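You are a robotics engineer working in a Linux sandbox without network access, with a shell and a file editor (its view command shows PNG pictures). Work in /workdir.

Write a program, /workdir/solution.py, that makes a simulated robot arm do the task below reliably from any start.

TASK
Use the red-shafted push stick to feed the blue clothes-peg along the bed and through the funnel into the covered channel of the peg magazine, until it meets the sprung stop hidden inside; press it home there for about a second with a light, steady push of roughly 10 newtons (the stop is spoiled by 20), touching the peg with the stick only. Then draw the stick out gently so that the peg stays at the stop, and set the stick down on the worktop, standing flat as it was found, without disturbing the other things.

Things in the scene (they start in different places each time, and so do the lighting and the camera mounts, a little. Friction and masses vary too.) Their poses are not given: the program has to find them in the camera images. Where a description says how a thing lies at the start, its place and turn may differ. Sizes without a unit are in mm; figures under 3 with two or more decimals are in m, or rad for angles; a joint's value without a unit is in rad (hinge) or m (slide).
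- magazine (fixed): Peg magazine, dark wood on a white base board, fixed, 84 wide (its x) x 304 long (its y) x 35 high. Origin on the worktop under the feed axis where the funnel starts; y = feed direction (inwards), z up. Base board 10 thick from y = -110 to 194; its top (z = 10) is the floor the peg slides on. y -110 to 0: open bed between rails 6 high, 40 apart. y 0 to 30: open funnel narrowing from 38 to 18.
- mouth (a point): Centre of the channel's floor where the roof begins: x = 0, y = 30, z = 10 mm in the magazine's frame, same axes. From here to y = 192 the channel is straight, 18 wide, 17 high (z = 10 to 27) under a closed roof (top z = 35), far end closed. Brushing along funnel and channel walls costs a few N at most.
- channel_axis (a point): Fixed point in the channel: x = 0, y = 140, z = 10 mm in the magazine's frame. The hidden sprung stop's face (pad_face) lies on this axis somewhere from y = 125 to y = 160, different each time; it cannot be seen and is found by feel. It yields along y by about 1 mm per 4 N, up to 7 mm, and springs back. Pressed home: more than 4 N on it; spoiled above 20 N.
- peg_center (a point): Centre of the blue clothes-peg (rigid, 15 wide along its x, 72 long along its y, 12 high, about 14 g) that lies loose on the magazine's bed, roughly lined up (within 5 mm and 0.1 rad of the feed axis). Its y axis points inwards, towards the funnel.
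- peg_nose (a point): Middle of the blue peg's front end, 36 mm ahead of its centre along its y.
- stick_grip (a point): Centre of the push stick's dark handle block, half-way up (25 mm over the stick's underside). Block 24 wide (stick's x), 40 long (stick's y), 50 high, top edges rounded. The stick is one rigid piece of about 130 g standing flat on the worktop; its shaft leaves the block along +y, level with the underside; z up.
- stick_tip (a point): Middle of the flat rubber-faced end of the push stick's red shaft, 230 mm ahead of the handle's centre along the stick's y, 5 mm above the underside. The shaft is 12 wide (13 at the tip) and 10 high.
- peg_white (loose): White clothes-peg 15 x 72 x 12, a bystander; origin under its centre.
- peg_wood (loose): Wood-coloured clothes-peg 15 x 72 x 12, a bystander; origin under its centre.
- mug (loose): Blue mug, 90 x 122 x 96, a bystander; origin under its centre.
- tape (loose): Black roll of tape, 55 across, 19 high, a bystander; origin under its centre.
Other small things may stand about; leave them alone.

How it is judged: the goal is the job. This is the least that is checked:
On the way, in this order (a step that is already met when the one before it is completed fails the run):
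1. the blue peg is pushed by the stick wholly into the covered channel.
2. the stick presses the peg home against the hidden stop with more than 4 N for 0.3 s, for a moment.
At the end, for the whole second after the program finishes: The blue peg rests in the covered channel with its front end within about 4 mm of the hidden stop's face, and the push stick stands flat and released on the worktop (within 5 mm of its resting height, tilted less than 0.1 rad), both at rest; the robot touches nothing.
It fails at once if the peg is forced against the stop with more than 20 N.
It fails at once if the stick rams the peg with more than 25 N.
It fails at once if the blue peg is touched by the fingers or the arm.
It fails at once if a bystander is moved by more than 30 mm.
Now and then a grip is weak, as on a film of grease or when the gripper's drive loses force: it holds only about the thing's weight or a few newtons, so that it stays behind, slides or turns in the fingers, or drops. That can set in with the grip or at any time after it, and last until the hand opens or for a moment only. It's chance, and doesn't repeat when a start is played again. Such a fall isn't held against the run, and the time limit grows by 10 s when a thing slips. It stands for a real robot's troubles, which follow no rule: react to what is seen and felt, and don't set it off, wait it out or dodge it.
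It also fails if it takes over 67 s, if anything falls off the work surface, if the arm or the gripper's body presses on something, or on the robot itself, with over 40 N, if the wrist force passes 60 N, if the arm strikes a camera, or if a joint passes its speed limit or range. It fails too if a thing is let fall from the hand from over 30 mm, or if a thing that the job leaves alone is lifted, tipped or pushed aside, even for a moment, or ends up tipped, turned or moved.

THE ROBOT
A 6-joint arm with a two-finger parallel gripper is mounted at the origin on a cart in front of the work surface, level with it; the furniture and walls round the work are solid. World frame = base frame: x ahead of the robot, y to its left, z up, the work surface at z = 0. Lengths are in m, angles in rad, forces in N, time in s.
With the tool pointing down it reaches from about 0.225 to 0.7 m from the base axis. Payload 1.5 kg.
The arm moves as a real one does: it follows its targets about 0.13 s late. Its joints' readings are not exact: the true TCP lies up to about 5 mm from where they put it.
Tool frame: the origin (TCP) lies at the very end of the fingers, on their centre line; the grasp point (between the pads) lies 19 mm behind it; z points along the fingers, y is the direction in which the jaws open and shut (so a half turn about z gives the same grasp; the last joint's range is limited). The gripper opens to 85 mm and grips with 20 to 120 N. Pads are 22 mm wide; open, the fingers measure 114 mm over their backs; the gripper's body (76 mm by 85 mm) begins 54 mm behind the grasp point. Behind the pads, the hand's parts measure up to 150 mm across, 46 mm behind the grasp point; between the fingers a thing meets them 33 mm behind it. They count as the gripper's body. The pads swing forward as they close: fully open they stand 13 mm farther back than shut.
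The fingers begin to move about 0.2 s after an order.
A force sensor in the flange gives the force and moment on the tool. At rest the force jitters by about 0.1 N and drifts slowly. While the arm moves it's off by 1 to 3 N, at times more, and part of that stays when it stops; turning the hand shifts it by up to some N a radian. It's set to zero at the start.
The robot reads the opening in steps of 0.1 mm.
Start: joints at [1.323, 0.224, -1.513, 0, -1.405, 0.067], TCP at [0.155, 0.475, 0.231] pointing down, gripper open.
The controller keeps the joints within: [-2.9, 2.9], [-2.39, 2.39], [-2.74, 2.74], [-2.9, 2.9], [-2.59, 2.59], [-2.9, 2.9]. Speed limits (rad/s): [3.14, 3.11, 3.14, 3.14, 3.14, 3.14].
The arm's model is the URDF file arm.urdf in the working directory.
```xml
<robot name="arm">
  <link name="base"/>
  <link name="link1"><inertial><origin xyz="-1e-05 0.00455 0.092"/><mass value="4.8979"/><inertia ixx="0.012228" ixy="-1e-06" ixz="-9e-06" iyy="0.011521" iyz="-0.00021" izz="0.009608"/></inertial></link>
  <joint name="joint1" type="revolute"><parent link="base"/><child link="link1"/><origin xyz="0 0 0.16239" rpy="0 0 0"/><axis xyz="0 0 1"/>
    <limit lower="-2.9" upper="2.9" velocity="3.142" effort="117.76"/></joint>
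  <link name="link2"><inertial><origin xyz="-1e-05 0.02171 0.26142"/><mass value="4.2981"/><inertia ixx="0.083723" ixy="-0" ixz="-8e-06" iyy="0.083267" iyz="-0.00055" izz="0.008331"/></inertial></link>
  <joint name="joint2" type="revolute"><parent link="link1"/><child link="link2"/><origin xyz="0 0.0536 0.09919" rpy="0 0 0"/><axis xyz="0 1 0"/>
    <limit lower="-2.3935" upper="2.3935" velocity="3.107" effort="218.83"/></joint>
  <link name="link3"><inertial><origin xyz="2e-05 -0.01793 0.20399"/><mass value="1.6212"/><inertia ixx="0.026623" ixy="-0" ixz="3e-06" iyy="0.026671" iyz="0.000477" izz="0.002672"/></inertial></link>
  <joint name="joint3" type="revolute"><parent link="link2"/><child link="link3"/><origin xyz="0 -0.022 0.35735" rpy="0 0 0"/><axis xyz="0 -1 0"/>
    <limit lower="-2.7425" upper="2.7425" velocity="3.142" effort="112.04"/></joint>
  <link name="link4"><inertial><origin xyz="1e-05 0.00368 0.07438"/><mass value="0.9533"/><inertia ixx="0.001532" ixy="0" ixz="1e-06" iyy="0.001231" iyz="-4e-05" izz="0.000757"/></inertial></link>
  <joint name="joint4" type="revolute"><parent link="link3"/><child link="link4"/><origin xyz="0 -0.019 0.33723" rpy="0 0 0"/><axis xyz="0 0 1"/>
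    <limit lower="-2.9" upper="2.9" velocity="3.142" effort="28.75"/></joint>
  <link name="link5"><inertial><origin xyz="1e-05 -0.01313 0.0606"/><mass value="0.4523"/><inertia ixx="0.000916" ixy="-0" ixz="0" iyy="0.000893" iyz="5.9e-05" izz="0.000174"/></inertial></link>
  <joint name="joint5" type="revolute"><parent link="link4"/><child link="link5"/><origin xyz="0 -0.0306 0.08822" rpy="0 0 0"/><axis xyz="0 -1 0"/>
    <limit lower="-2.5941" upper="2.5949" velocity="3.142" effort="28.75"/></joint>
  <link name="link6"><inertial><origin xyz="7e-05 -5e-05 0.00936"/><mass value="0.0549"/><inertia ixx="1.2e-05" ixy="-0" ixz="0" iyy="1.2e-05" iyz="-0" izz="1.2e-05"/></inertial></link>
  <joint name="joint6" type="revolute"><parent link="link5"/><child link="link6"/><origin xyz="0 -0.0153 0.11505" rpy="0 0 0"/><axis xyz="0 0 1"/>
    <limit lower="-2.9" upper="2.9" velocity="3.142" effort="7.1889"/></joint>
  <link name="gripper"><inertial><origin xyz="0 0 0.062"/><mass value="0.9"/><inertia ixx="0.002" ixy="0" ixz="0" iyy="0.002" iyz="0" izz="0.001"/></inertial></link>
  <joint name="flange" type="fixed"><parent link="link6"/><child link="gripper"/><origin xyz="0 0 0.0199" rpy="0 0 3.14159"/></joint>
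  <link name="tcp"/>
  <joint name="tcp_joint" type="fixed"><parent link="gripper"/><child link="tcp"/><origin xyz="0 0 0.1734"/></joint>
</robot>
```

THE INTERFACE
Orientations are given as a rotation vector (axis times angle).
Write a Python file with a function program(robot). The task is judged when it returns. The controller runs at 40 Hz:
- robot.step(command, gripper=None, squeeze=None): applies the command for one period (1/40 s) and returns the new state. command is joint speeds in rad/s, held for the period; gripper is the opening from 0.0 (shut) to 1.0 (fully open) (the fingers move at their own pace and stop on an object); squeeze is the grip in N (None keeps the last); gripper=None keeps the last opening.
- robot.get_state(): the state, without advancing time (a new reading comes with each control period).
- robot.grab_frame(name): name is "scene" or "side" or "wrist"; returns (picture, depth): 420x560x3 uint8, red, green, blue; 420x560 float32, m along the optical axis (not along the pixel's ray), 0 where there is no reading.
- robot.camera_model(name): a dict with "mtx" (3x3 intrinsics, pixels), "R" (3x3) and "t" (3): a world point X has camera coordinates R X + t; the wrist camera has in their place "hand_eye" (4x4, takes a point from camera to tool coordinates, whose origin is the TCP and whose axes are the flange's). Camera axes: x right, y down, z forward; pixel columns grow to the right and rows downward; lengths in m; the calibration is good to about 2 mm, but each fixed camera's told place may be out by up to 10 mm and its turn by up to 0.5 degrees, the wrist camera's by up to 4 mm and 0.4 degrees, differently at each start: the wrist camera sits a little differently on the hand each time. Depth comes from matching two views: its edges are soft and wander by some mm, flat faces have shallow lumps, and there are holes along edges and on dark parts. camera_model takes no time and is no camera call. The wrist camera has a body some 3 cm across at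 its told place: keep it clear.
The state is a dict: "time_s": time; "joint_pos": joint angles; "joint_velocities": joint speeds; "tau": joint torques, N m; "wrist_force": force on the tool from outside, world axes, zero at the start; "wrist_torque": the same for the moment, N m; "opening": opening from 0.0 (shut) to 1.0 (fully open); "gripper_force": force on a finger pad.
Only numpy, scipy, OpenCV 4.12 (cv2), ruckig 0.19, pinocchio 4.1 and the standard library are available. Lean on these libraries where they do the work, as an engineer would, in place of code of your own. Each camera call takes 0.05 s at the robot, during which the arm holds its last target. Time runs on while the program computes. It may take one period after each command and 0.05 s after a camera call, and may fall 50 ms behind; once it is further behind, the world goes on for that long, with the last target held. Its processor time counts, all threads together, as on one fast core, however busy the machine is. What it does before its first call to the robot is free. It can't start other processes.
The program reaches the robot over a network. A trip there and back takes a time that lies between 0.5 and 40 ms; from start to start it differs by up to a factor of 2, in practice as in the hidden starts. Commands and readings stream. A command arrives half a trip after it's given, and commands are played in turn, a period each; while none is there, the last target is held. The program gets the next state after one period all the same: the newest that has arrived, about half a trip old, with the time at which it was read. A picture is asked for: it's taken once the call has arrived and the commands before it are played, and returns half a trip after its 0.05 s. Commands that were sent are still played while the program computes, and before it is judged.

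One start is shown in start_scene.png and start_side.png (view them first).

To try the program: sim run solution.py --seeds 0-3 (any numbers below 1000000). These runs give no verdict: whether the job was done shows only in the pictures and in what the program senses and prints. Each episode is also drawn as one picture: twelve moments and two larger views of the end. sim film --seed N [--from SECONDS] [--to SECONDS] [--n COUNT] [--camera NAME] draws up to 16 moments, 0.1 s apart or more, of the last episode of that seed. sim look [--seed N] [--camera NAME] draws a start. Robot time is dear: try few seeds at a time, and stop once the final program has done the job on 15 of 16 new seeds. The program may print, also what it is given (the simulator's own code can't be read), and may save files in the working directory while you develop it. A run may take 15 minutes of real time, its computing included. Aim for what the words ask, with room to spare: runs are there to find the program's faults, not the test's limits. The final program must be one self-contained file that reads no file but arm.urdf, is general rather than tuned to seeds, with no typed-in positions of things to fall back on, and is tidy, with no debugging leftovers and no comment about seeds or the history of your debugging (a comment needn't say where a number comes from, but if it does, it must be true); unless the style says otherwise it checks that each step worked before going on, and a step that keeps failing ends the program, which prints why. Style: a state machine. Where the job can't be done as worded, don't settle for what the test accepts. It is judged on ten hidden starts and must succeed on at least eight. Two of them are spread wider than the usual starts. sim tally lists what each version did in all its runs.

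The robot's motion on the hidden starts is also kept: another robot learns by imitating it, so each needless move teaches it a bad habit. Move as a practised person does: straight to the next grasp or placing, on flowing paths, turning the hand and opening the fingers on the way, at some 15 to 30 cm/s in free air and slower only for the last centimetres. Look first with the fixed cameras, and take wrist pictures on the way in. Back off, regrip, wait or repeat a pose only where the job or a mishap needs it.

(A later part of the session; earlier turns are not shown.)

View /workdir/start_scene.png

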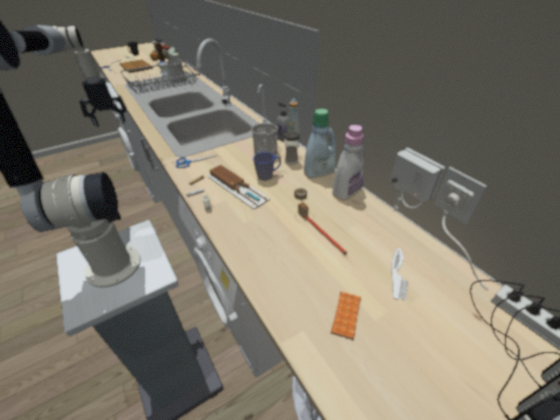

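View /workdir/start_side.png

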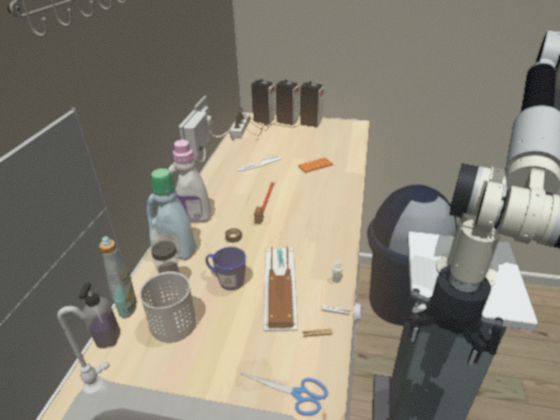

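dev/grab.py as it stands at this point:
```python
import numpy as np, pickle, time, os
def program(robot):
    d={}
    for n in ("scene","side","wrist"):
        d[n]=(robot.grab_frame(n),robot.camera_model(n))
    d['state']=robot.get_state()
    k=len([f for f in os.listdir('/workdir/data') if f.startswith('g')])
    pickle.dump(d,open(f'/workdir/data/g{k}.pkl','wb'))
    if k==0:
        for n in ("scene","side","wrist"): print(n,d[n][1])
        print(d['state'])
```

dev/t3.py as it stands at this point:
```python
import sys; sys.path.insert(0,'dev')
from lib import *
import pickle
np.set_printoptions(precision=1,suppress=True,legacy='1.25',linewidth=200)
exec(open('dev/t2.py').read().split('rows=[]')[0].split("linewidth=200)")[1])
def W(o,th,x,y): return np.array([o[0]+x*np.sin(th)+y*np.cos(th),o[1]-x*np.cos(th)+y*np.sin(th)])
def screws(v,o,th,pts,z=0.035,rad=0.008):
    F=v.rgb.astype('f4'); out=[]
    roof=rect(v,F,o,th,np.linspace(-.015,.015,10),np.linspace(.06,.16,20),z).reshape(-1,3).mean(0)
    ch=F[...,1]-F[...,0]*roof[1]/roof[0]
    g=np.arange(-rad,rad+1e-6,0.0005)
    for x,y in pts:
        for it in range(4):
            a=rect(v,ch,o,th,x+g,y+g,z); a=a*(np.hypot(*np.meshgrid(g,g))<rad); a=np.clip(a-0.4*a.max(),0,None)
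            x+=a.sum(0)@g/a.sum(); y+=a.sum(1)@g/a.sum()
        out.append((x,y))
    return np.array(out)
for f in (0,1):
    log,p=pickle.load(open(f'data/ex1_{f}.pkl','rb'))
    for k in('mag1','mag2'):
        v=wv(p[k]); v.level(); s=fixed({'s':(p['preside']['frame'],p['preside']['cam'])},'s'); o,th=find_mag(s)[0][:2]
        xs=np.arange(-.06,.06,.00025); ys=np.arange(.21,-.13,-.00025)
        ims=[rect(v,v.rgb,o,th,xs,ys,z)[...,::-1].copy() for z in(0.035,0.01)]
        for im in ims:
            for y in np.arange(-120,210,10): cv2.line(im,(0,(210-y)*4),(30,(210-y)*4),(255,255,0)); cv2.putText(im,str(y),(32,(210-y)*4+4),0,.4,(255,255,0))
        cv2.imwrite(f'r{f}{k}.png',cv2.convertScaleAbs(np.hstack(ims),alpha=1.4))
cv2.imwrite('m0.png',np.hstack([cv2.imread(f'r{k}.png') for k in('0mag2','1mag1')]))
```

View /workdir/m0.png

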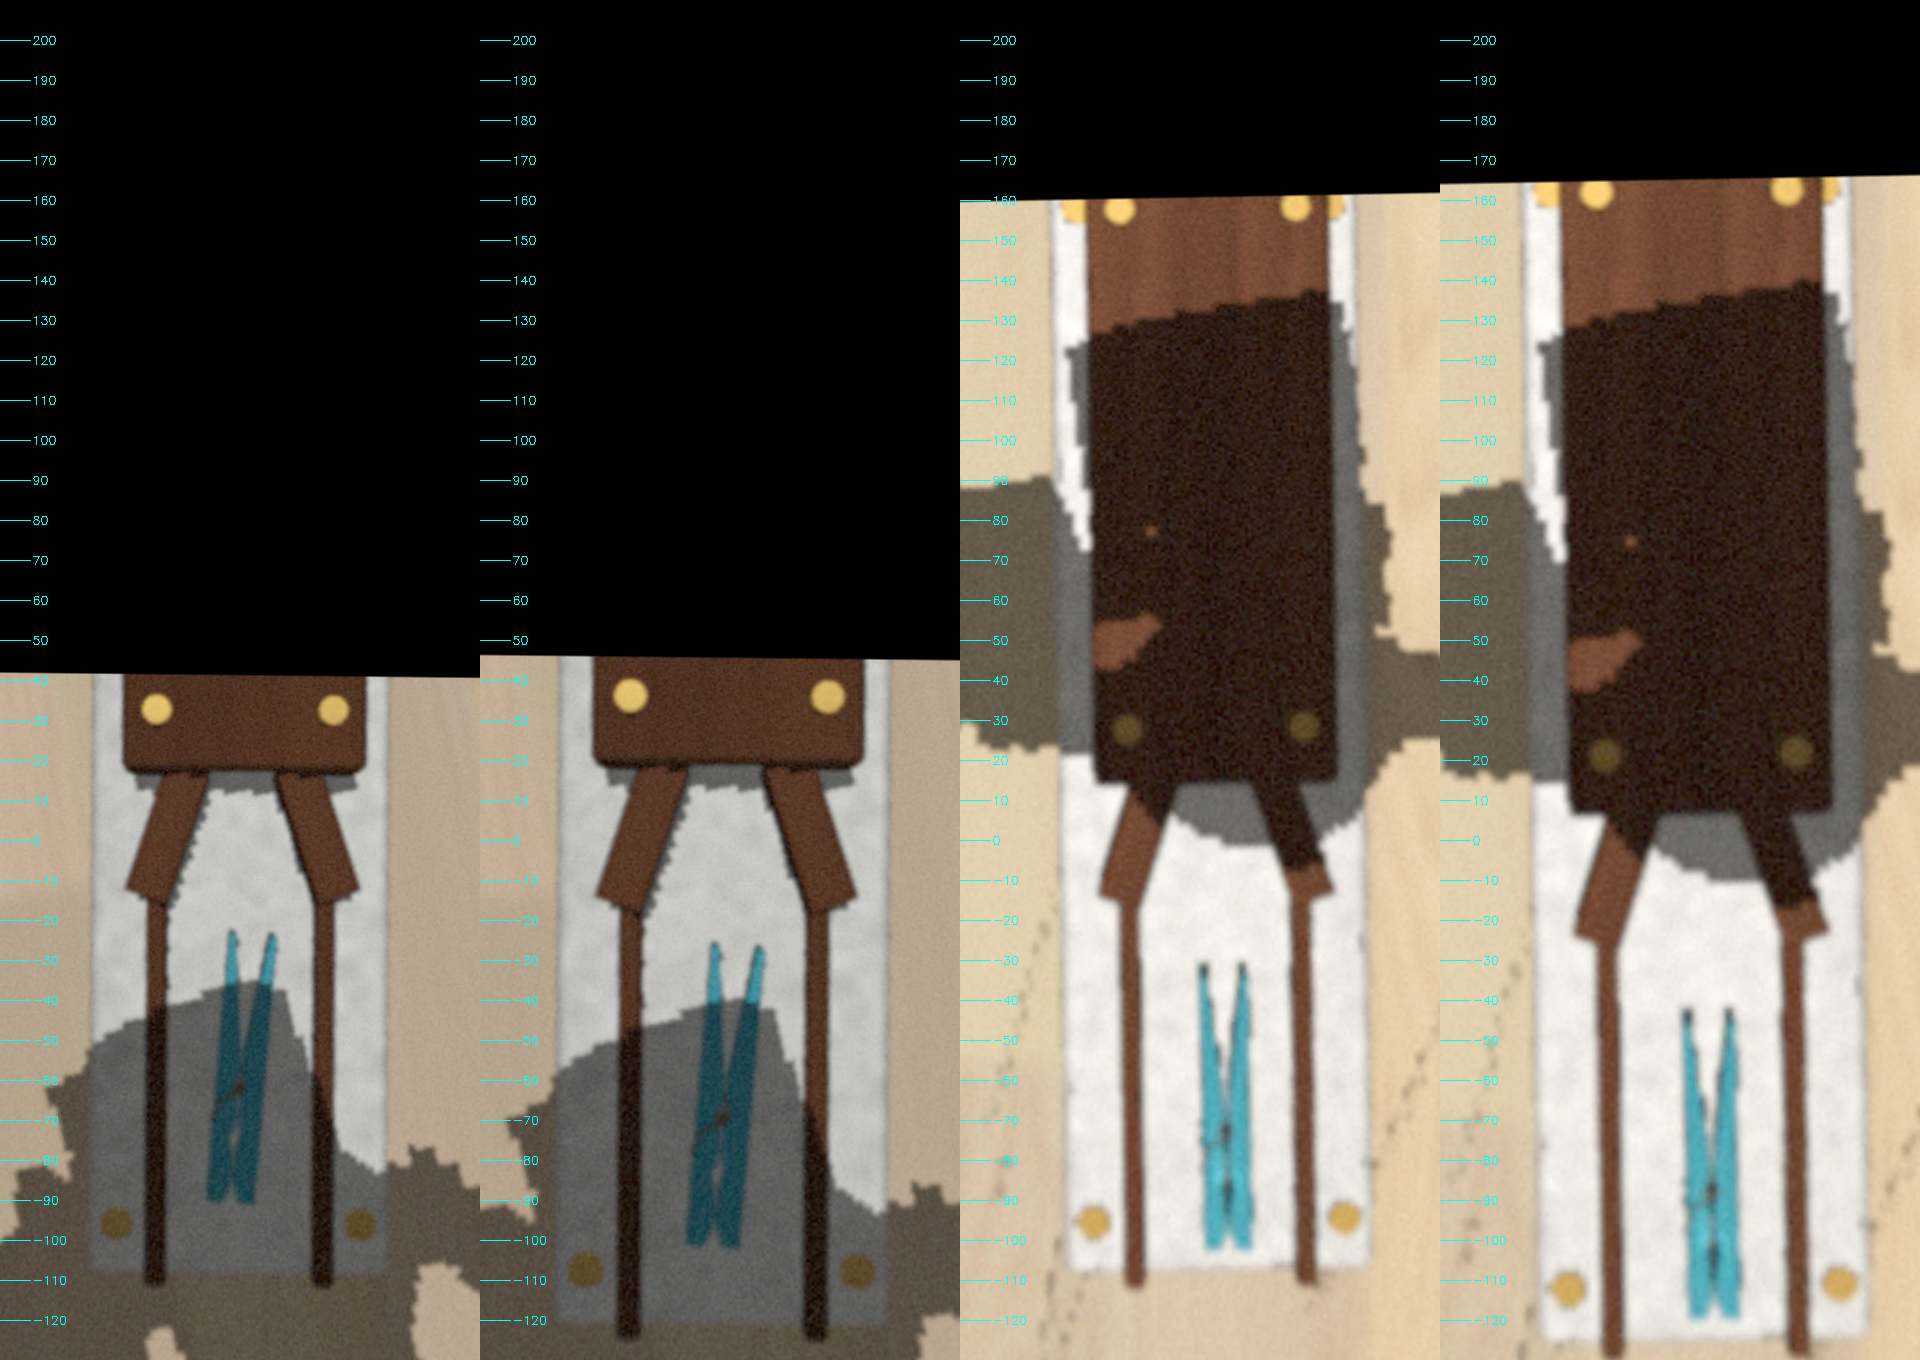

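```bash
cd /workdir; cat > solution.py <<'E'
"""Feed the blue peg into the magazine with the push stick and press it home.

The job is a state machine (class Job):

    survey > reach > grip > carry > aim > feed > press > withdraw > set_down > release

A slip leads through withdraw, set_down and release back to reach; a jam leads through
withdraw back to aim.

A planar pose is (x, y, heading), and points in its frame are (ahead, left). The heading of
the magazine and of the stick is their own y axis. A hand pose is (x, y, z, yaw), fingers down.
"""
import os
from collections import Counter, deque, namedtuple

import cv2
import numpy as np
import pinocchio as pin
import ruckig
from scipy.interpolate import BPoly
from scipy.ndimage import maximum_filter

DT = 1 / 40
RED, GREEN, BLUE = range(3)

# The stick.
TIP = 0.230                 # handle's centre to tip
RUBBER = 0.004              # black facing beyond the red of the shaft
SHAFT_TOP = 0.010
HANDLE_TOP = 0.050

# The magazine, along its feed axis and over the worktop.
BED_END = -0.110
FLOOR = 0.010
ROOF_TOP = 0.035
ROOF_CENTRE = 0.112
ROOF_SCREWS = np.array([(ahead, left) for ahead in (0.044, 0.174) for left in (-0.022, 0.022)])
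STOP_RANGE = np.array([0.125, 0.160])
PEG_LENGTH = 0.072
PEG_TOP = FLOOR + 0.012

# Places of the stick's tip along the feed axis, and heights of its underside.
AIM_AT = BED_END - 0.028
CLEAR_AT = BED_END - 0.020
FEEL_FROM, FEEL_TO = STOP_RANGE - PEG_LENGTH + (-0.008, 0.012)
FEED_HEIGHT = FLOOR + 0.003
CARRY_HEIGHT = 0.020

# The hand.
GRASP_Z = 0.012
LOOK_Z = 0.090
HOVER_Z = 0.140
FLANGE_Z = 0.1734 + GRASP_Z     # force sensor over the held stick's underside
STROKE = 0.085
OPEN = 0.060 / STROKE
SQUEEZE = 80.0
MAX_TWIST = 2.7                 # yaw against the arm's bearing that joint 6 has room for
MAX_JOINT_SPEED = 2.7

PRESS_FORCE = 10.0
PRESS_TIME = 1.0
JAM_FORCE = 6.0
BUMP_FORCE = 14.0
MAX_MISHAPS = 3                 # of one kind


class GiveUp(Exception):
    """The job cannot go on; the message says why."""


# ---------------------------------------------------------------- planar geometry

def wrap(angle):
    return (angle + np.pi) % (2 * np.pi) - np.pi


def place(pose, ahead, left=0.0):
    """World xy of points given in a planar pose's frame."""
    c, s = np.cos(pose[2]), np.sin(pose[2])
    return np.stack([pose[0] + c * ahead - s * left, pose[1] + s * ahead + c * left], -1)


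def local(pose, xy):
    """(ahead, left) of world points in a planar pose's frame."""
    c, s = np.cos(pose[2]), np.sin(pose[2])
    dx, dy = xy[..., 0] - pose[0], xy[..., 1] - pose[1]
    return c * dx + s * dy, c * dy - s * dx


def moved(pose, ahead, left=0.0, turn=0.0):
    return np.array([*place(pose, ahead, left), pose[2] + turn])


def mean_pose(poses):
    first = poses[0]
    return first + np.mean([[*(p - first)[:2], wrap(p[2] - first[2])] for p in poses], axis=0)


def principal_axis(xy):
    """Pose, length and width of the uniform bar that has the points' spread."""
    spread, axes = np.linalg.eigh(np.cov(xy.T))
    width, length = np.sqrt(12 * np.abs(spread))
    return np.array([*xy.mean(0), np.arctan2(axes[1, 1], axes[0, 1])]), length, width


def fit_worktop(points, tolerance):
    """Coefficients (a, b, c) of the plane z = a x + b y + c on which most points lie."""
    if len(points) < 200:
        raise GiveUp("a camera does not see the worktop")
    terms = np.c_[points[:, :2], np.ones(len(points))]
    plane = np.array([0, 0, np.quantile(points[:, 2], 0.35)])
    for slack in (4, 2, 1, 1):
        near = np.abs(terms @ plane - points[:, 2]) < slack * tolerance
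        plane = np.linalg.lstsq(terms[near], points[near, 2], rcond=None)[0]
    return plane


# ---------------------------------------------------------------- vision

class View:
    """A colour and depth picture with its camera's pose."""

    def __init__(self, frame, intrinsics, rotation, centre):
        self.rgb = frame[0].astype(np.float32)
        self.depth = np.where(frame[1] > 0, frame[1], np.nan)
        self.intrinsics, self.rotation, self.centre = intrinsics, rotation, centre

    def rays(self, rows, cols):
        k = self.intrinsics
        x, y = (cols - k[0, 2]) / k[0, 0], (rows - k[1, 2]) / k[1, 1]
        return np.stack([x, y, np.ones_like(x)], -1) @ self.rotation

    def cloud(self, step=1):
        """The pixels' places in space, NaN where there is no depth."""
        rows, cols = np.mgrid[:self.depth.shape[0]:step, :self.depth.shape[1]:step]
        return self.centre + self.rays(rows, cols) * self.depth[::step, ::step, None]

    def on_plane(self, rows, cols, z):
        """Where the pixels' rays meet the level plane at height z."""
        rays = self.rays(rows, cols)
        return self.centre[:2] + rays[..., :2] * (z - self.centre[2]) / rays[..., 2:]

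    def level(self, tolerance):
        """Correct the camera's tilt and height so that the worktop lies at z = 0."""
        points = self.cloud(5).reshape(-1, 3)
        reach = np.hypot(points[:, 0], points[:, 1])
        near = (np.abs(points[:, 2]) < 0.035) & (reach > 0.3) & (reach < 0.85)
        a, b, c = fit_worktop(points[near], tolerance)
        self.rotation = self.rotation @ pin.exp3(np.array([b, -a, 0.0]))
        self.centre = self.centre - (0, 0, a * self.centre[0] + b * self.centre[1] + c)
        return self

    def redness(self, step=1):
        r, g, b = np.moveaxis(self.rgb[::step, ::step], -1, 0)
        return (r - 2.3 * g + 1.3 * b) / (r + g + b + 30)

    def contrast(self, pose, aheads, lefts, z, more, less):
        """A level patch seen from above, as the excess of one colour over another.

        The patch's commonest colour gives zero, in the light as well as in shadow.
        """
        xy = place(pose, *np.meshgrid(aheads, lefts, indexing="ij"))
        points = np.dstack([xy, np.full(xy.shape[:2], z)])
        pixels = (points - self.centre) @ (self.intrinsics @ self.rotation).T
        pixels = (pixels[..., :2] / pixels[..., 2:]).astype(np.float32)
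        patch = cv2.remap(self.rgb, pixels, None, cv2.INTER_LINEAR) + 1
        return patch[..., more] - patch[..., less] * np.median(patch[..., more] / patch[..., less])


def blobs(mask, min_pixels):
    """(rows, cols) of each connected part of a mask, largest first."""
    _, labels, stats, _ = cv2.connectedComponentsWithStats(mask.astype(np.uint8))
    for label in 1 + np.argsort(-stats[1:, cv2.CC_STAT_AREA]):
        x, y, width, height, area = stats[label]
        if area >= min_pixels:
            rows, cols = np.nonzero(labels[y:y + height, x:x + width] == label)
            yield rows + y, cols + x


def centre_line(strength, aheads, lefts):
    """Slope and offset of the line along a bright stripe, and the rows it was found in."""
    peaks = strength.max(1, keepdims=True)
    rows = peaks[:, 0] > 0.25 * peaks.max()
    weights = np.clip(strength - 0.4 * peaks, 0, None)[rows]
    return np.polyfit(aheads[rows], weights @ lefts / weights.sum(1), 1, w=peaks[rows, 0]), rows


def stripe_end(strength, rows):
    """Last row in which a stripe has half the strength that it has just before its end."""
    peaks = strength.max(1)
    last = np.flatnonzero(rows)[-1]
    return np.flatnonzero(peaks > 0.5 * peaks[max(last - 15, 0):last + 1].max())[-1]


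Stick = namedtuple("Stick", "pose length flat")


def find_stick(view, step=1):
    """The stick, as a thin red bar with a block of the handle's height at one end."""
    cloud = view.cloud(step)
    tops = cloud[np.abs(cloud[..., 2] - HANDLE_TOP - 0.004) < 0.014]
    for rows, cols in blobs((view.redness(step) > 0.05) & ~(cloud[..., 2] > 0.04), 25):
        height = np.nanmedian(np.append(cloud[rows, cols, 2], SHAFT_TOP))
        shaft = view.on_plane(rows * step, cols * step, max(height, SHAFT_TOP) - 0.003)
        axis, length, width = principal_axis(shaft)
        if not (0.045 < length < 0.27 and width < min(0.03, length / 3)):
            continue
        ahead, left = local(axis, tops)
        for sense in (-1, 1):
            beyond = sense * ahead - length / 2
            handle = (np.abs(left) < 0.02) & (beyond > -0.03) & (beyond < 0.085)
            if handle.sum() >= 8 and np.ptp(np.quantile(ahead[handle], (0.1, 0.9))) < 0.05:
                pose = moved(axis, np.median(ahead[handle]), turn=np.pi * (sense > 0))
                errors = np.median(tops[handle, 2]) - HANDLE_TOP, height - SHAFT_TOP
                return Stick(pose, length, np.abs(errors).max() < 0.0025)
    return None


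def find_magazine(view):
    """The magazine's pose: a bar of the roof's size and height, in line with the blue peg."""
    cloud = view.cloud()
    r, g, b = np.moveaxis(view.rgb, -1, 0)
    blue = ((np.minimum(g, b) - r) / (r + g + b + 30) > 0.03) & (cloud[..., 2] < ROOF_TOP)
    pegs = [view.on_plane(*blob, PEG_TOP).mean(0) for blob in blobs(blue, 8)]
    for rows, cols in blobs(np.abs(cloud[..., 2] - ROOF_TOP) < 0.007, 100):
        roof, length, width = principal_axis(cloud[rows, cols, :2])
        if 0.13 < length < 0.22 and 0.04 < width < 0.08:
            for ahead, left in (local(roof, peg) for peg in pegs):
                if 0.12 < abs(ahead) < 0.22 and abs(left) < 0.03:
                    roof[2] = wrap(roof[2] + np.pi * (ahead > 0))
                    return fit_screws(view, moved(roof, -ROOF_CENTRE))
    return None


def fit_screws(view, magazine):
    """Refine the magazine's pose on the four brass screws in its roof."""
    for radius in (0.014, 0.007, 0.007):
        aheads = np.arange(-radius, radius + 1e-6, 0.001)
        lefts = np.arange(-0.007, 0.007 + 1e-6, 0.001)
        found = []
        for screw in ROOF_SCREWS:
            centre = moved(magazine, *screw)
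            yellow = view.contrast(centre, aheads, lefts, ROOF_TOP, GREEN, BLUE)
            weights = np.clip(yellow - 0.5 * yellow.max(), 0, None) + 1e-9
            weights /= weights.sum()
            found.append(screw + (weights.sum(1) @ aheads, weights.sum(0) @ lefts))
        model, seen = ROOF_SCREWS @ (1, 1j), np.array(found) @ (1, 1j)
        turn = np.exp(1j * np.angle(np.vdot(model - model.mean(), seen - seen.mean())))
        shift = seen.mean() - turn * model.mean()
        magazine = moved(magazine, shift.real, shift.imag, np.angle(turn))
    return magazine if np.abs(turn * model + shift - seen).max() < 0.004 else None


def find_peg(view, magazine):
    """(ahead, left) of the peg's rear end in the magazine, or None if none shows on the bed."""
    aheads, lefts = np.arange(0.010, BED_END - 0.004, -0.001), np.linspace(-0.02, 0.02, 41)
    blue = view.contrast(magazine, aheads, lefts, PEG_TOP - 0.003, GREEN, RED)
    if np.sum(blue.max(1) > 15) < 10:
        return None
    line, rows = centre_line(blue, aheads, lefts)
    rear = aheads[stripe_end(blue, rows)]
    return rear, np.clip(np.polyval(line, rear), -0.012, 0.012)


def find_tip(view, guess, height):
    """Pose of the held stick's tip, given roughly, with its underside at a known height."""
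    aheads = np.arange(-0.16, 0.035, 0.001)
    for half_width in (0.045, 0.025):
        lefts = np.arange(-half_width, half_width, 0.001)
        red = view.contrast(guess, aheads, lefts, height + SHAFT_TOP - 0.003, RED, GREEN)
        red[:, :3] = red[:, -3:] = 0
        if np.sum(red.max(1) > 20) < 80:
            return None
        line, rows = centre_line(red, aheads, lefts)
        end = aheads[stripe_end(red, rows)] + RUBBER
        guess = moved(guess, end, np.polyval(line, end), np.arctan(line[0]))
        aheads = np.arange(-0.16, 0.008, 0.001)
    return guess


Hold = namedtuple("Hold", "ahead top handle_gap tip_gap")


def measure_hold(view, hand_height):
    """How the stick sits in the hand, from a wrist view in the hand's frame (x along the shaft).

    Gives the place of the handle's top in the hand and the gaps under handle and tip, or None
    if the stick is not between the fingers.
    """
    cloud = view.cloud(2)
    red = cv2.erode((view.redness(2) > 0.1).astype(np.uint8), np.ones((5, 5), np.uint8)) > 0
    shaft = cloud[red & (np.abs(cloud[..., 1]) < 0.015) & (cloud[..., 0] > 0.025)]
    if len(shaft) < 15:
        return None
    shaft_x, shaft_y, shaft_z = np.median(shaft, axis=0)
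    strip = cloud[(np.abs(cloud[..., 1] - shaft_y) < 0.005) & (np.abs(cloud[..., 0]) < 0.05)
                  & (cloud[..., 2] > shaft_z + 0.025) & (cloud[..., 2] < HANDLE_TOP - 0.003)]
    if len(strip) < 100:
        return None
    face = strip[strip[:, 2] > np.quantile(strip[:, 2], 0.7) - 0.005]
    ahead = np.quantile(face[:, 0], (0.03, 0.97)).mean()
    top = np.median(face[np.abs(face[:, 0] - ahead) < 0.012, 2])
    pitch = (shaft_z - SHAFT_TOP - (top - HANDLE_TOP)) / (shaft_x - ahead)

    points = cloud[::2, ::2].reshape(-1, 3)
    below = (np.abs(points[:, 2] + hand_height) < 0.015) & (np.abs(points[:, 1] - shaft_y) > 0.015)
    slope, _, level = fit_worktop(points[below], 0.0015)
    handle_gap = top - HANDLE_TOP - (level + slope * ahead)
    return Hold(ahead, top, handle_gap, handle_gap + (pitch - slope) * TIP)


class Surroundings:
    """Heights of the things about the stick and where the worktop ends, on a grid."""

    CELL, EXTENT, MARGIN = 0.005, 1.0, 0.015

    def __init__(self, view, stick):
        size = round(2 * self.EXTENT / self.CELL)
        cloud = view.cloud()
        ahead, left = local(stick, cloud)
        own = (np.abs(left) < 0.03) & (ahead > -0.045) & (ahead < TIP + 0.015)
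        solid = (cloud[..., 2] > 0.007) & (cloud[..., 2] < 0.35) & ~own
        solid = cv2.morphologyEx(solid.astype(np.uint8), cv2.MORPH_OPEN, np.ones((2, 2))) > 0
        heights, void = np.zeros((2, size, size))
        np.maximum.at(heights, self.cells(cloud[solid]), cloud[solid, 2])
        void[self.cells(view.on_plane(*np.nonzero(cloud[..., 2] < -0.05), 0.0))] = 1
        window = 2 * round(self.MARGIN / self.CELL) + 1
        self.heights = maximum_filter(heights, window)
        self.nearby = maximum_filter(heights > 0, 2 * window)
        self.void = maximum_filter(void, window + 2)

    def cells(self, xy):
        index = (np.clip(xy[..., :2], -self.EXTENT, self.EXTENT - self.CELL) + self.EXTENT)
        return tuple(np.moveaxis((index / self.CELL).astype(int), -1, 0))

    def under(self, grid, poses, points):
        """A grid's values under body points (ahead, left), for poses of any leading shape."""
        return grid[self.cells(place(np.moveaxis(poses, -1, 0)[..., None], *points.T[:2]))]


# ---------------------------------------------------------------- planning

# Points (ahead, left, height over the stick's underside) of the stick and the hand on it.
STICK_BODY = np.array([(ahead, 0, 0) for ahead in np.linspace(-0.02, TIP, 11)])
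HAND_BODY = np.array([(0, side * left, height) for side in (-1, 1)
                      for left, height in ((0.03, 0.015), (0.07, 0.06))])
CAMERA_AHEAD, CAMERA_HEIGHT = 0.09, 0.13

Plan = namedtuple("Plan", "cost yaw turn via lift")


def yaws_in_range(pose, period):
    """The hand yaws, equal to the pose's heading up to a period, that joint 6 can take there."""
    bearing = np.arctan2(pose[1], pose[0])
    yaws = wrap(pose[2]) + period * np.arange(-2, 3)
    return yaws[np.abs(yaws - bearing) < MAX_TWIST]


def plan_carry(surroundings, start, goal, hand_yaw):
    """Choose the way round to grasp the stick and the curve on which to carry it, low and clear."""
    offsets = np.linspace(-0.2, 0.2, 9)
    vias = (start[:2] + goal[:2]) / 2 + np.stack(np.meshgrid(offsets, offsets), -1).reshape(-1, 2)
    s = np.linspace(0, 1, 40)[:, None]
    xy = (1 - s) ** 2 * start[:2] + 2 * s * (1 - s) * vias[:, None] + s ** 2 * goal[:2]
    length = np.linalg.norm(np.diff(xy, axis=1), axis=2).sum(1)
    radius = np.linalg.norm(xy, axis=2)
    out_of_reach = (radius.max(1) > max(0.68, radius[0, 0], radius[0, -1])) | (radius.min(1) < 0.26)
    plans = []
    for yaw in yaws_in_range(start, np.pi):
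        camera = (CAMERA_AHEAD * np.cos(yaw - start[2]), 0, CAMERA_HEIGHT)
        body = np.vstack([STICK_BODY, HAND_BODY, camera])
        for end_yaw in yaws_in_range(moved(goal, 0, turn=yaw - start[2]), 2 * np.pi):
            turn = end_yaw - yaw
            poses = np.dstack([xy, np.broadcast_to(start[2] + turn * s.T, xy.shape[:2])])
            tallest = surroundings.under(surroundings.heights, poses, body) - body[:, 2]
            lift = np.maximum(tallest.max((1, 2)) + 0.008, CARRY_HEIGHT)
            close = surroundings.under(surroundings.nearby, poses, STICK_BODY).max(2).mean(1)
            overhang = surroundings.under(surroundings.void, poses, STICK_BODY[:4]).max(2).mean(1)
            cost = (np.hypot(length / 0.25, turn / 1.5) + 2 * length + 0.2 * abs(yaw - hand_yaw)
                    + 80 * lift + 3 * close + 10 * overhang + 100 * out_of_reach)
            best = np.argmin(cost)
            plans.append(Plan(cost[best], yaw, turn, vias[best], lift[best]))
    if not plans:
        raise GiveUp("the wrist cannot turn the stick into line with the magazine")
    return min(plans)


def plan_parking(surroundings, pose):
    """The nearest place to the side of a pose where the stick stands free on the worktop."""
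    lefts = np.linspace(-0.15, 0.15, 31)
    poses = np.array([moved(pose, 0, left) for left in lefts])
    body = np.vstack([STICK_BODY[:-1], HAND_BODY])
    blocked = (surroundings.under(surroundings.heights, poses, body) > body[:, 2]).sum(1)
    overhang = surroundings.under(surroundings.void, poses, STICK_BODY).sum(1)
    return poses[np.argmin(np.abs(lefts) + blocked + overhang)]


def timed_steps(control_points, speed, turn_rate):
    """Steps per period along a Bezier curve of hand poses, jerk-limited from rest to rest."""
    curve = BPoly(np.array(control_points)[:, None], (0, 1))(np.linspace(0, 1, 400))
    pace = np.diff(curve, axis=0) / (speed, speed, speed, turn_rate)
    progress = np.r_[0, np.cumsum(np.linalg.norm(pace, axis=1))]
    request, trajectory = ruckig.InputParameter(1), ruckig.Trajectory(1)
    request.target_position = [max(progress[-1], 1e-6)]
    request.max_velocity, request.max_acceleration, request.max_jerk = [1.0], [3.0], [24.0]
    ruckig.Ruckig(1).calculate(request, trajectory)
    times = np.linspace(0, trajectory.duration, int(trajectory.duration / DT) + 2)
    along = [trajectory.at_time(t)[0][0] for t in times]
    return np.diff([np.interp(along, progress, column) for column in curve.T]).T


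# ---------------------------------------------------------------- the arm

class Arm:
    """Moves the downward hand by strokes that overlap in time, and keeps the wrist's readings."""

    def __init__(self, robot):
        folder = os.path.dirname(os.path.abspath(globals().get("__file__", "")))
        urdf = "arm.urdf" if os.path.exists("arm.urdf") else os.path.join(folder, "arm.urdf")
        self.model = pin.buildModelFromUrdf(urdf)
        self.data = self.model.createData()
        self.tcp = self.model.getFrameId("tcp")
        self.robot = robot
        self.state = robot.get_state()
        self.joints = np.array(self.state["joint_pos"])     # the joints' targets
        self.pose = self.measured()                         # the hand's target
        self.pending = np.zeros((0, 4))                     # steps still to be made
        self.last_step = np.zeros(4)
        self.opening = None
        self.readings = deque([np.zeros(6)], maxlen=12)
        self.zero = np.zeros(6)

    def forward(self, joints):
        pin.framesForwardKinematics(self.model, self.data, np.asarray(joints))
        return self.data.oMf[self.tcp].homogeneous.copy()

    def inverse(self, pose):
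        wanted = pin.rpy.rpyToMatrix(np.pi, 0, pose[3])
        joints = self.joints.copy()
        for _ in range(3):
            tool = self.forward(joints)
            error = np.r_[pose[:3] - tool[:3, 3], pin.log3(wanted @ tool[:3, :3].T)]
            joints += np.linalg.solve(pin.computeFrameJacobian(
                self.model, self.data, joints, self.tcp, pin.LOCAL_WORLD_ALIGNED), error)
        return joints

    def measured(self):
        joints = self.state["joint_pos"]
        tool = self.forward(joints)
        roughly = joints[0] - joints[5]
        return np.r_[tool[:3, 3], roughly + wrap(np.arctan2(tool[1, 0], tool[0, 0]) - roughly)]

    @property
    def goal(self):
        return self.pose + self.pending.sum(0)

    @property
    def time_left(self):
        return len(self.pending) * DT

    def step(self, velocity=0.0):
        """One period of the pending strokes, with a velocity of the hand added."""
        self.last_step = self.pending[:1].sum(0) + np.multiply(velocity, DT)
        self.pending = self.pending[1:]
        self.pose = self.pose + self.last_step
        joints = self.inverse(self.pose)
        if np.any(np.abs(joints) > self.model.upperPositionLimit - 0.01):
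            raise GiveUp("the way leads beyond a joint's range")
        speeds = (joints - self.joints) / DT
        speeds /= max(1.0, np.abs(speeds).max() / MAX_JOINT_SPEED)
        self.joints += speeds * DT
        self.state = self.robot.step(speeds, gripper=self.opening, squeeze=SQUEEZE)
        self.readings.append(np.r_[self.state["wrist_force"], self.state["wrist_torque"]])

    def add(self, steps, delay):
        first = max(0, round(delay / DT))
        missing = max(0, first + len(steps) - len(self.pending))
        self.pending = np.vstack([self.pending, np.zeros((missing, 4))])
        self.pending[first:first + len(steps)] += steps

    def stroke(self, *points, speed, turn_rate=1.5, overlap=np.inf):
        """Go on to the last point, drawn towards the others, overlapping what is pending."""
        self.add(timed_steps([self.goal, *points], speed, turn_rate), self.time_left - min(
            overlap, self.time_left))

    def run(self, until=0.0, stop=lambda: False):
        """Play the strokes until so much time is left of them. False if they were stopped."""
        while self.time_left > until + DT / 2:
            self.step()
            if stop():
                self.brake()
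                return False
        return True

    def brake(self):
        self.pending = np.linspace(self.last_step, 0, 5)[1:]
        self.run()

    def wait(self, seconds, until=lambda: False):
        for _ in range(round(seconds / DT)):
            self.step()
            if until():
                return True
        return False

    def tare(self):
        self.zero = np.mean(self.readings, axis=0)

    def load(self, heading=0.0):
        """Force and moment since the tare, smoothed, each as (ahead, left, up)."""
        wrench = np.mean(list(self.readings)[-3:], axis=0) - self.zero
        return wrench.reshape(2, 3) @ pin.rpy.rpyToMatrix(0, 0, heading)

    def bumped(self):
        return np.linalg.norm(self.load()[0]) > BUMP_FORCE

    def fixed_view(self, name):
        model = self.robot.camera_model(name)
        rotation = np.array(model["R"])
        view = View(self.robot.grab_frame(name), np.array(model["mtx"]), rotation,
                    -rotation.T @ model["t"])
        self.state = self.robot.get_state()
        return view.level(0.003)

    def wrist_view(self, tool=None):
        """A wrist picture in the world, or in the frame in which the tool has the given pose."""
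        frame, model = self.robot.grab_frame("wrist"), self.robot.camera_model("wrist")
        self.state = self.robot.get_state()
        if tool is None:
            tool = self.forward(self.state["joint_pos"])
        camera = tool @ model["hand_eye"]
        return View(frame, np.array(model["mtx"]), camera[:3, :3].T, camera[:3, 3])


# ---------------------------------------------------------------- the job

def dead_band(value, width):
    return value - np.clip(value, -width, width)


class Job:
    """Each state is a method that does its step, checks it and returns the next state."""

    def __init__(self, robot):
        self.arm = Arm(robot)
        self.mishaps = Counter()
        self.surroundings = None
        self.side_magazine = None   # the magazine where the side camera puts it
        self.magazine = None        # the magazine where the arm finds it
        self.stick = None           # where the stick was last seen lying
        self.plan = None
        self.flip = 0.0             # the held stick's heading less the hand's yaw
        self.first_hold = None      # the hold as it was when the fingers closed
        self.hold = None            # the hold as last seen
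        self.peg = None
        self.yielded = np.zeros(2)  # how far the hand has given way to the left and up
        self.inserted = False       # the stick reaches over the magazine
        self.trusted = False        # the grip has not slipped
        self.pressed = False

    def run(self):
        state = self.survey
        while state:
            state = state()

    def mishap(self, what):
        self.mishaps[what] += 1
        print(f"{self.arm.state['time_s']:.1f} s: {what}")
        if self.mishaps[what] > MAX_MISHAPS:
            raise GiveUp(f"{what}, {self.mishaps[what]} times")

    # ---- the stick in the hand

    def stick_pose(self, hand):
        return moved(np.array([hand[0], hand[1], hand[3] + self.flip]),
                     self.hold.ahead - self.first_hold.ahead)

    def hand_pose(self, stick, z):
        """The hand pose, nearest in yaw to the present goal, that puts the held stick there."""
        yaw = self.arm.goal[3]
        return np.array([*place(stick, self.first_hold.ahead - self.hold.ahead), z,
                         yaw + wrap(stick[2] - self.flip - yaw)])

    def tip_ahead(self):
        """How far along the feed axis the hand's target puts the tip."""
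        return local(self.magazine, place(self.stick_pose(self.arm.pose), TIP))[0]

    def see_hold(self):
        tool = pin.SE3(pin.rpy.rpyToMatrix(np.pi, 0, -self.flip), np.zeros(3)).homogeneous
        view = self.arm.wrist_view(tool)
        return measure_hold(view, self.arm.measured()[2])

    def jaws_empty(self):
        return self.arm.state["opening"] * STROKE < 0.018

    def grip_lost(self):
        return self.jaws_empty() or self.arm.state["gripper_force"] < SQUEEZE / 4

    def check_hold(self):
        """Look at the stick in the hand; True if it sits as it was gripped."""
        hold, first = self.see_hold(), self.first_hold
        self.hold = hold or self.hold
        if (hold is None or self.grip_lost()
                or np.hypot(hold.ahead - first.ahead, hold.top - first.top) > 0.003
                or not self.inserted and abs(np.subtract(*self.gaps())) > 0.007):
            self.slipped()
        return self.trusted

    def slipped(self):
        if self.trusted:
            self.trusted = False
            self.mishap("the stick slipped in the fingers")

    def gaps(self):
        """Heights of the handle and of the tip over the worktop, as last seen."""
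        first = self.first_hold
        return self.hold.handle_gap - first.handle_gap, self.hold.tip_gap - first.tip_gap

    def slide(self, speed, drift=0.0):
        """One period along the feed axis, giving way to the walls, the floor and the roof."""
        force, moment = self.arm.load(self.magazine[2])
        give = np.array([0.003 * dead_band(moment[2] / TIP, 0.4), 0.002 * dead_band(force[2], 2.0)])
        yielded = np.clip(self.yielded + np.clip(give, -0.01, 0.01) * DT, -0.005, 0.005)
        left, up = (yielded - self.yielded) / DT
        self.yielded = yielded
        self.arm.step([*place((0, 0, self.magazine[2]), speed, drift + left), up, 0.0])
        return -self.arm.load(self.magazine[2])[0, 0]

    # ---- states

    def survey(self):
        """Find the magazine, the stick and what stands about with the fixed cameras."""
        views = [self.arm.fixed_view(name) for name in ("scene", "side")]
        magazines = [find_magazine(view) for view in views]
        if magazines[1] is None:
            self.mishap("the side camera does not find the magazine with the peg on its bed")
            return self.survey
        self.side_magazine = magazines[1]
        self.magazine = mean_pose([pose for pose in magazines if pose is not None])
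        for view, pose in zip(views, magazines):
            if pose is not None:
                view.centre[:2] += self.magazine[:2] - pose[:2]
        sticks = [stick for stick in map(find_stick, views) if stick]
        if not sticks:
            self.mishap("the fixed cameras do not find the stick")
            return self.survey
        self.stick = max(sticks, key=lambda stick: stick.length).pose
        self.surroundings = Surroundings(views[0], self.stick)
        return self.reach

    def reach(self):
        """Bring the open hand down over the handle, correcting by a wrist picture on the way."""
        arm = self.arm
        if self.inserted:
            yaw = self.hand_pose(self.stick, 0)[3]
        else:
            goal = moved(self.magazine, AIM_AT - TIP)
            self.plan = plan_carry(self.surroundings, self.stick, goal, arm.pose[3])
            yaw = self.plan.yaw
        self.flip = np.pi * (np.cos(yaw - self.stick[2]) < 0)
        arm.opening = OPEN
        arm.tare()
        above = np.array([*self.stick[:2], min(HOVER_Z, arm.pose[2]), yaw])
        via = (arm.pose + above) / 2
        via[:2] *= (np.hypot(*arm.pose[:2]) + np.hypot(*above[:2])) / 2 / np.hypot(*via[:2])
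        arm.stroke(via, above, speed=0.30, turn_rate=1.8)
        travel = arm.time_left
        arm.stroke([*above[:2], GRASP_Z, yaw], speed=0.15, overlap=0.3)
        seen = arm.run(arm.time_left - travel, arm.bumped) and find_stick(
            arm.wrist_view().level(0.0015), step=2)
        if not seen or np.linalg.norm(seen.pose[:2] - self.stick[:2]) > 0.035:
            self.mishap("the stick is not where it was expected")
            arm.brake()
            return self.release
        self.stick = seen.pose
        arm.stroke([*self.stick[:2], GRASP_Z, yaw + wrap(self.stick[2] - self.flip - yaw)],
                   speed=0.15)
        if not arm.run(0.1, arm.bumped):
            self.mishap("the hand met something on its way down")
            return self.release
        return self.grip

    def grip(self):
        arm = self.arm
        arm.opening = 0.0
        arm.wait(0.35)
        arm.tare()
        closed = arm.wait(1.0, lambda: arm.state["gripper_force"] > SQUEEZE / 2)
        hold = self.see_hold() if closed and abs(arm.state["opening"] * STROKE - 0.024) < 0.004 else None
        if hold is None:
            self.mishap("the fingers did not get a firm grip on the handle")
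            return self.release
        self.first_hold = self.hold = hold
        self.trusted = not self.inserted    # taken askew, it serves only to draw the stick out
        self.yielded[:] = 0
        return self.withdraw if self.inserted else self.carry

    def carry(self):
        """Lift the stick and swing it into line behind the magazine's bed."""
        arm, plan = self.arm, self.plan
        grasp = arm.pose.copy()
        lifted = grasp + (0, 0, plan.lift, 0)
        goal = moved(self.magazine, AIM_AT - TIP)
        yaw = grasp[3] + plan.turn + wrap(goal[2] - self.flip - grasp[3] - plan.turn)
        arm.stroke(lifted, speed=0.15)
        lifting = arm.time_left
        arm.stroke([*plan.via, lifted[2], (grasp[3] + yaw) / 2], [*goal[:2], lifted[2], yaw],
                   speed=0.25, overlap=0.25)
        swinging = arm.time_left - lifting
        if plan.lift > CARRY_HEIGHT:
            arm.stroke([*goal[:2], grasp[2] + CARRY_HEIGHT, yaw], speed=0.15, overlap=0.2)
        if not (arm.run(arm.time_left - lifting, self.grip_lost) and self.check_hold()):
            self.slipped()
            arm.brake()
            return self.set_down
        if not arm.run(stop=lambda: self.grip_lost() or arm.bumped()):
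            if self.check_hold():
                self.mishap("the stick met something on its way")
            return self.set_down
        return self.aim

    def aim(self):
        """See tip, peg and magazine in one side picture, and line the tip up with the peg."""
        arm = self.arm
        arm.wait(0.1)
        if not self.check_hold():
            return self.set_down
        tip_gap, height = self.gaps()[1], arm.measured()[2]
        view = arm.fixed_view("side")
        tip = moved(self.stick_pose(arm.measured()), TIP)
        expected = moved(self.side_magazine, *local(self.magazine, tip), tip[2] - self.magazine[2])
        seen = find_tip(view, expected, tip_gap)
        if seen is None:
            self.mishap("the side camera does not find the stick's tip")
            return self.aim
        self.magazine = moved(tip, *local(seen, self.side_magazine),
                              wrap(self.side_magazine[2] - seen[2]))
        self.peg = find_peg(view, self.side_magazine) or (0.0, 0.0)
        lined_up = moved(self.magazine, min(self.tip_ahead(), CLEAR_AT + 0.005) - TIP, self.peg[1])
        arm.stroke(self.hand_pose(lined_up, height + FEED_HEIGHT - tip_gap), speed=0.15, turn_rate=0.6)
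        arm.tare()
        arm.run(until=0.3)
        return self.feed

    def feed(self):
        """Push the peg through the funnel, steering its rear end onto the axis on the way."""
        rear, left = self.peg
        steering = rear + 0.005, max(rear + 0.025, -0.035)
        self.inserted = True
        self.yielded[:] = 0
        speed = 0.0
        while (tip := self.tip_ahead()) < FEEL_FROM:
            wanted = np.interp(tip, (BED_END, -PEG_LENGTH, FEEL_FROM - 0.012, FEEL_FROM),
                               (0.060, 0.040, 0.040, 0.012))
            speed = min(wanted, speed + 0.2 * DT)
            drift = -left / np.ptp(steering) * speed * (steering[0] < tip < steering[1])
            push = self.slide(speed, drift)
            if self.grip_lost():
                self.slipped()
                return self.withdraw
            if push > JAM_FORCE:
                for _ in range(4):
                    self.slide(-2 * speed)
                self.mishap("the peg or the stick jammed on the way in")
                self.check_hold()
                return self.withdraw
        return self.press

    def press(self):
        """Feel for the stop, hold the force on it, then let its spring out slowly."""
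        arm = self.arm
        stiffness, gain = 3000.0, 0.0025    # stop and arm together, N/m; m/s for each N short
        under_way = deque([0.012 * DT] * 6, maxlen=6)   # steps that the arm has yet to follow
        arm.tare()
        push, held, next_look = 0.0, 0.0, FEEL_FROM
        deadline = arm.state["time_s"] + 12.0
        while held < PRESS_TIME:
            tip = self.tip_ahead()
            if tip >= next_look and push < 0.6 * PRESS_FORCE or self.grip_lost():
                next_look = tip + 0.010
                if not self.check_hold():
                    return self.withdraw
            if tip > FEEL_TO or arm.state["time_s"] > deadline:
                self.mishap("no steady force was felt where the stop should be")
                return self.withdraw
            speed = np.clip(gain * (PRESS_FORCE - push - stiffness * sum(under_way)), -0.02, 0.013)
            under_way.append(speed * DT)
            push = self.slide(speed)
            held = held + DT if abs(push - PRESS_FORCE) < 2.5 else 0.0
        print(f"{arm.state['time_s']:.1f} s: pressed with {push:.1f} N, the peg's nose at "
              f"{1000 * (self.tip_ahead() + PEG_LENGTH):.0f} mm")
        for _ in range(round(0.7 / DT)):
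            self.slide(-0.008)
        self.pressed = self.check_hold()    # a slip under load lets the spring throw the peg back
        return self.withdraw

    def withdraw(self):
        """Draw the stick straight back until its tip is clear of the bed."""
        speed = 0.008
        again = self.trusted and not self.pressed
        while (distance := self.tip_ahead() - (AIM_AT if again else CLEAR_AT)) > 0.0005:
            wanted = np.interp(self.tip_ahead(), (-0.02, 0.03), (0.16, 0.07))
            speed = min(wanted, speed + 0.25 * DT, np.sqrt(2 * 0.4 * distance), distance / DT)
            pull = -self.slide(-speed)
            if self.jaws_empty():
                self.slipped()
                self.arm.brake()
                return self.release
            if pull > BUMP_FORCE:
                self.mishap("the stick caught on its way out")
                return self.release
        self.inserted = False
        return self.aim if again else self.set_down

    def set_down(self):
        """Lower the stick onto free worktop until the handle is felt to stand."""
        arm = self.arm
        hold = self.see_hold()
        if hold is None:
            return self.release
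        self.hold = hold
        stick = self.stick_pose(arm.pose)
        ahead, left = local(self.magazine, place(stick, TIP))
        if ahead > BED_END - 0.004 and abs(left) < 0.03:
            return self.release
        if self.pressed:
            stick = plan_parking(self.surroundings, stick)
            arm.stroke(self.hand_pose(stick, arm.pose[2]), speed=0.15)
        landing = arm.measured()[2] - self.hold.handle_gap
        arm.stroke(self.hand_pose(stick, min(arm.pose[2], landing + 0.004)), speed=0.1, overlap=0.15)
        arm.run(until=0.2)
        arm.tare()
        arm.add(np.tile((0, 0, -0.008 * DT, 0), (round(1.0 / DT), 1)), delay=0.0)

        def standing():
            force, moment = arm.load(stick[2])
            on_tip = -(moment[1] + FLANGE_Z * force[0]) / TIP
            return force[2] - max(on_tip, 0.0) > 2.5 or arm.bumped()

        if arm.wait(arm.time_left + 0.1, standing):
            arm.pending = np.tile((0, 0, 0.0004, 0), (2, 1))     # take the target's lead back
        return self.release

    def release(self):
        """Open, rise, and see how the stick and the peg have been left."""
        arm = self.arm
        arm.opening = OPEN
        if not arm.wait(1.5, lambda: 0.032 < arm.state["opening"] * STROKE):
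            raise GiveUp("the fingers do not open")
        arm.stroke([*arm.goal[:2], max(LOOK_Z, arm.goal[2]), arm.goal[3]], speed=0.2)
        arm.run()
        return self.inspect

    def inspect(self):
        arm = self.arm
        stick = find_stick(arm.wrist_view().level(0.0015), step=2)
        side = arm.fixed_view("side")
        stick = stick or find_stick(arm.fixed_view("scene")) or find_stick(side)
        if stick is None:
            self.mishap("no camera finds the stick standing")
            arm.stroke(arm.pose + (0, 0, 0.05, 0), speed=0.2)
            arm.run()
            return self.inspect
        self.stick = stick.pose
        ahead, left = local(self.magazine, place(stick.pose, TIP))
        self.inserted = ahead > BED_END and abs(left) < 0.04
        if self.pressed and find_peg(side, self.side_magazine):
            self.pressed = False
            self.mishap("the peg came back out")
        if self.pressed and stick.flat and not self.inserted:
            print(f"{arm.state['time_s']:.1f} s: done")
            return None
        if self.pressed:
            self.mishap("the stick does not stand flat on the worktop")
        return self.reach


def program(robot):
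    cv2.setNumThreads(1)
    try:
        Job(robot).run()
    except GiveUp as reason:
        print(f"gave up: {reason}")
E
cat > dev/off.py <<'E'
import sys,pickle,time,glob; sys.path.insert(0,'/workdir')
from solution import *
np.set_printoptions(precision=4,suppress=True,legacy='1.25',linewidth=200)
def fv(fr,cam): return View(fr,cam['mtx'],cam['R'],-cam['R'].T@cam['t']).level(0.003)
if __name__=='__main__':
  for k in range(12):
    d=pickle.load(open(f'data/g{k}.pkl','rb')); t=time.process_time()
    vs=[fv(*d[n]) for n in('scene','side')]
    M=[find_magazine(v) for v in vs]; S=[find_stick(v) for v in vs]
    print(k,M,[m is not None and np.array(find_peg(v,m)) for v,m in zip(vs,M)]); print('   ',[s and np.hstack(s) for s in S])
    su=Surroundings(vs[0],S[0].pose); p=plan_carry(su,S[0].pose,moved(M[0] if M[0] is not None else M[1],AIM_AT-TIP),1.256); print('   ',np.hstack(p),time.process_time()-t)
  for f in (0,1):
    log,p=pickle.load(open(f'data/ex1_{f}.pkl','rb'))
    for k in('st1','st2','st3'):
        c=p[k]['T']@p[k]['cam']['hand_eye']; t=time.process_time(); print(k,find_stick(View(p[k]['frame'],p[k]['cam']['mtx'],c[:3,:3].T,c[:3,3]).level(0.0015),2),time.process_time()-t)
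    for k in('g0','g1','prewrist'):
        c=pin.SE3(pin.rpy.rpyToMatrix(np.pi,0,-np.pi*f),np.zeros(3)).homogeneous@p[k]['cam']['hand_eye'];t=time.process_time()
        h=measure_hold(View(p[k]['frame'],p[k]['cam']['mtx'],c[:3,:3].T,c[:3,3]),p[k]['T'][2,3]); print(k,np.array(h)*1e3,p[k]['T'][2,3],time.process_time()-t)
    v=fv(p['preside']['frame'],p['preside']['cam']); m=find_magazine(v); tip=find_tip(v,moved(m,-0.15),0.023); print(m,tip,local(m,tip),p['preside']['T'][:2,3]+0.23*(1-2*f)*p['preside']['T'][:2,0])
E
OMP_NUM_THREADS=1 python dev/off.py
```

```text
0 [array([0.4719, 0.0945, 1.3553]), array([0.4707, 0.0994, 1.3504])] [array([-0.086 ,  0.0015]), array([-0.082 ,  0.0005])]
    [array([ 0.494 , -0.4086,  1.5665,  0.195 ,  1.    ]), array([ 0.4974, -0.3886,  1.5786,  0.2223,  0.    ])]
/workdir/solution.py:334: RuntimeWarning: invalid value encountered in cast
  return tuple(np.moveaxis((index / self.CELL).astype(int), -1, 0))
Traceback (most recent call last):
  File "/workdir/dev/off.py", line 11, in <module>
    su=Surroundings(vs[0],S[0].pose); p=plan_carry(su,S[0].pose,moved(M[0] if M[0] is not None else M[1],AIM_AT-TIP),1.256); print('   ',np.hstack(p),time.process_time()-t)
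  File "/workdir/solution.py", line 325, in __init__
    np.maximum.at(heights, self.cells(cloud[solid]), cloud[solid, 2])
    ~~~~~~~~~~~~~^^^^^^^^^^^^^^^^^^^^^^^^^^^^^^^^^^^^^^^^^^^^^^^^^^^^
IndexError: index -9223372036854775808 is out of bounds for axis 0 with size 400
```

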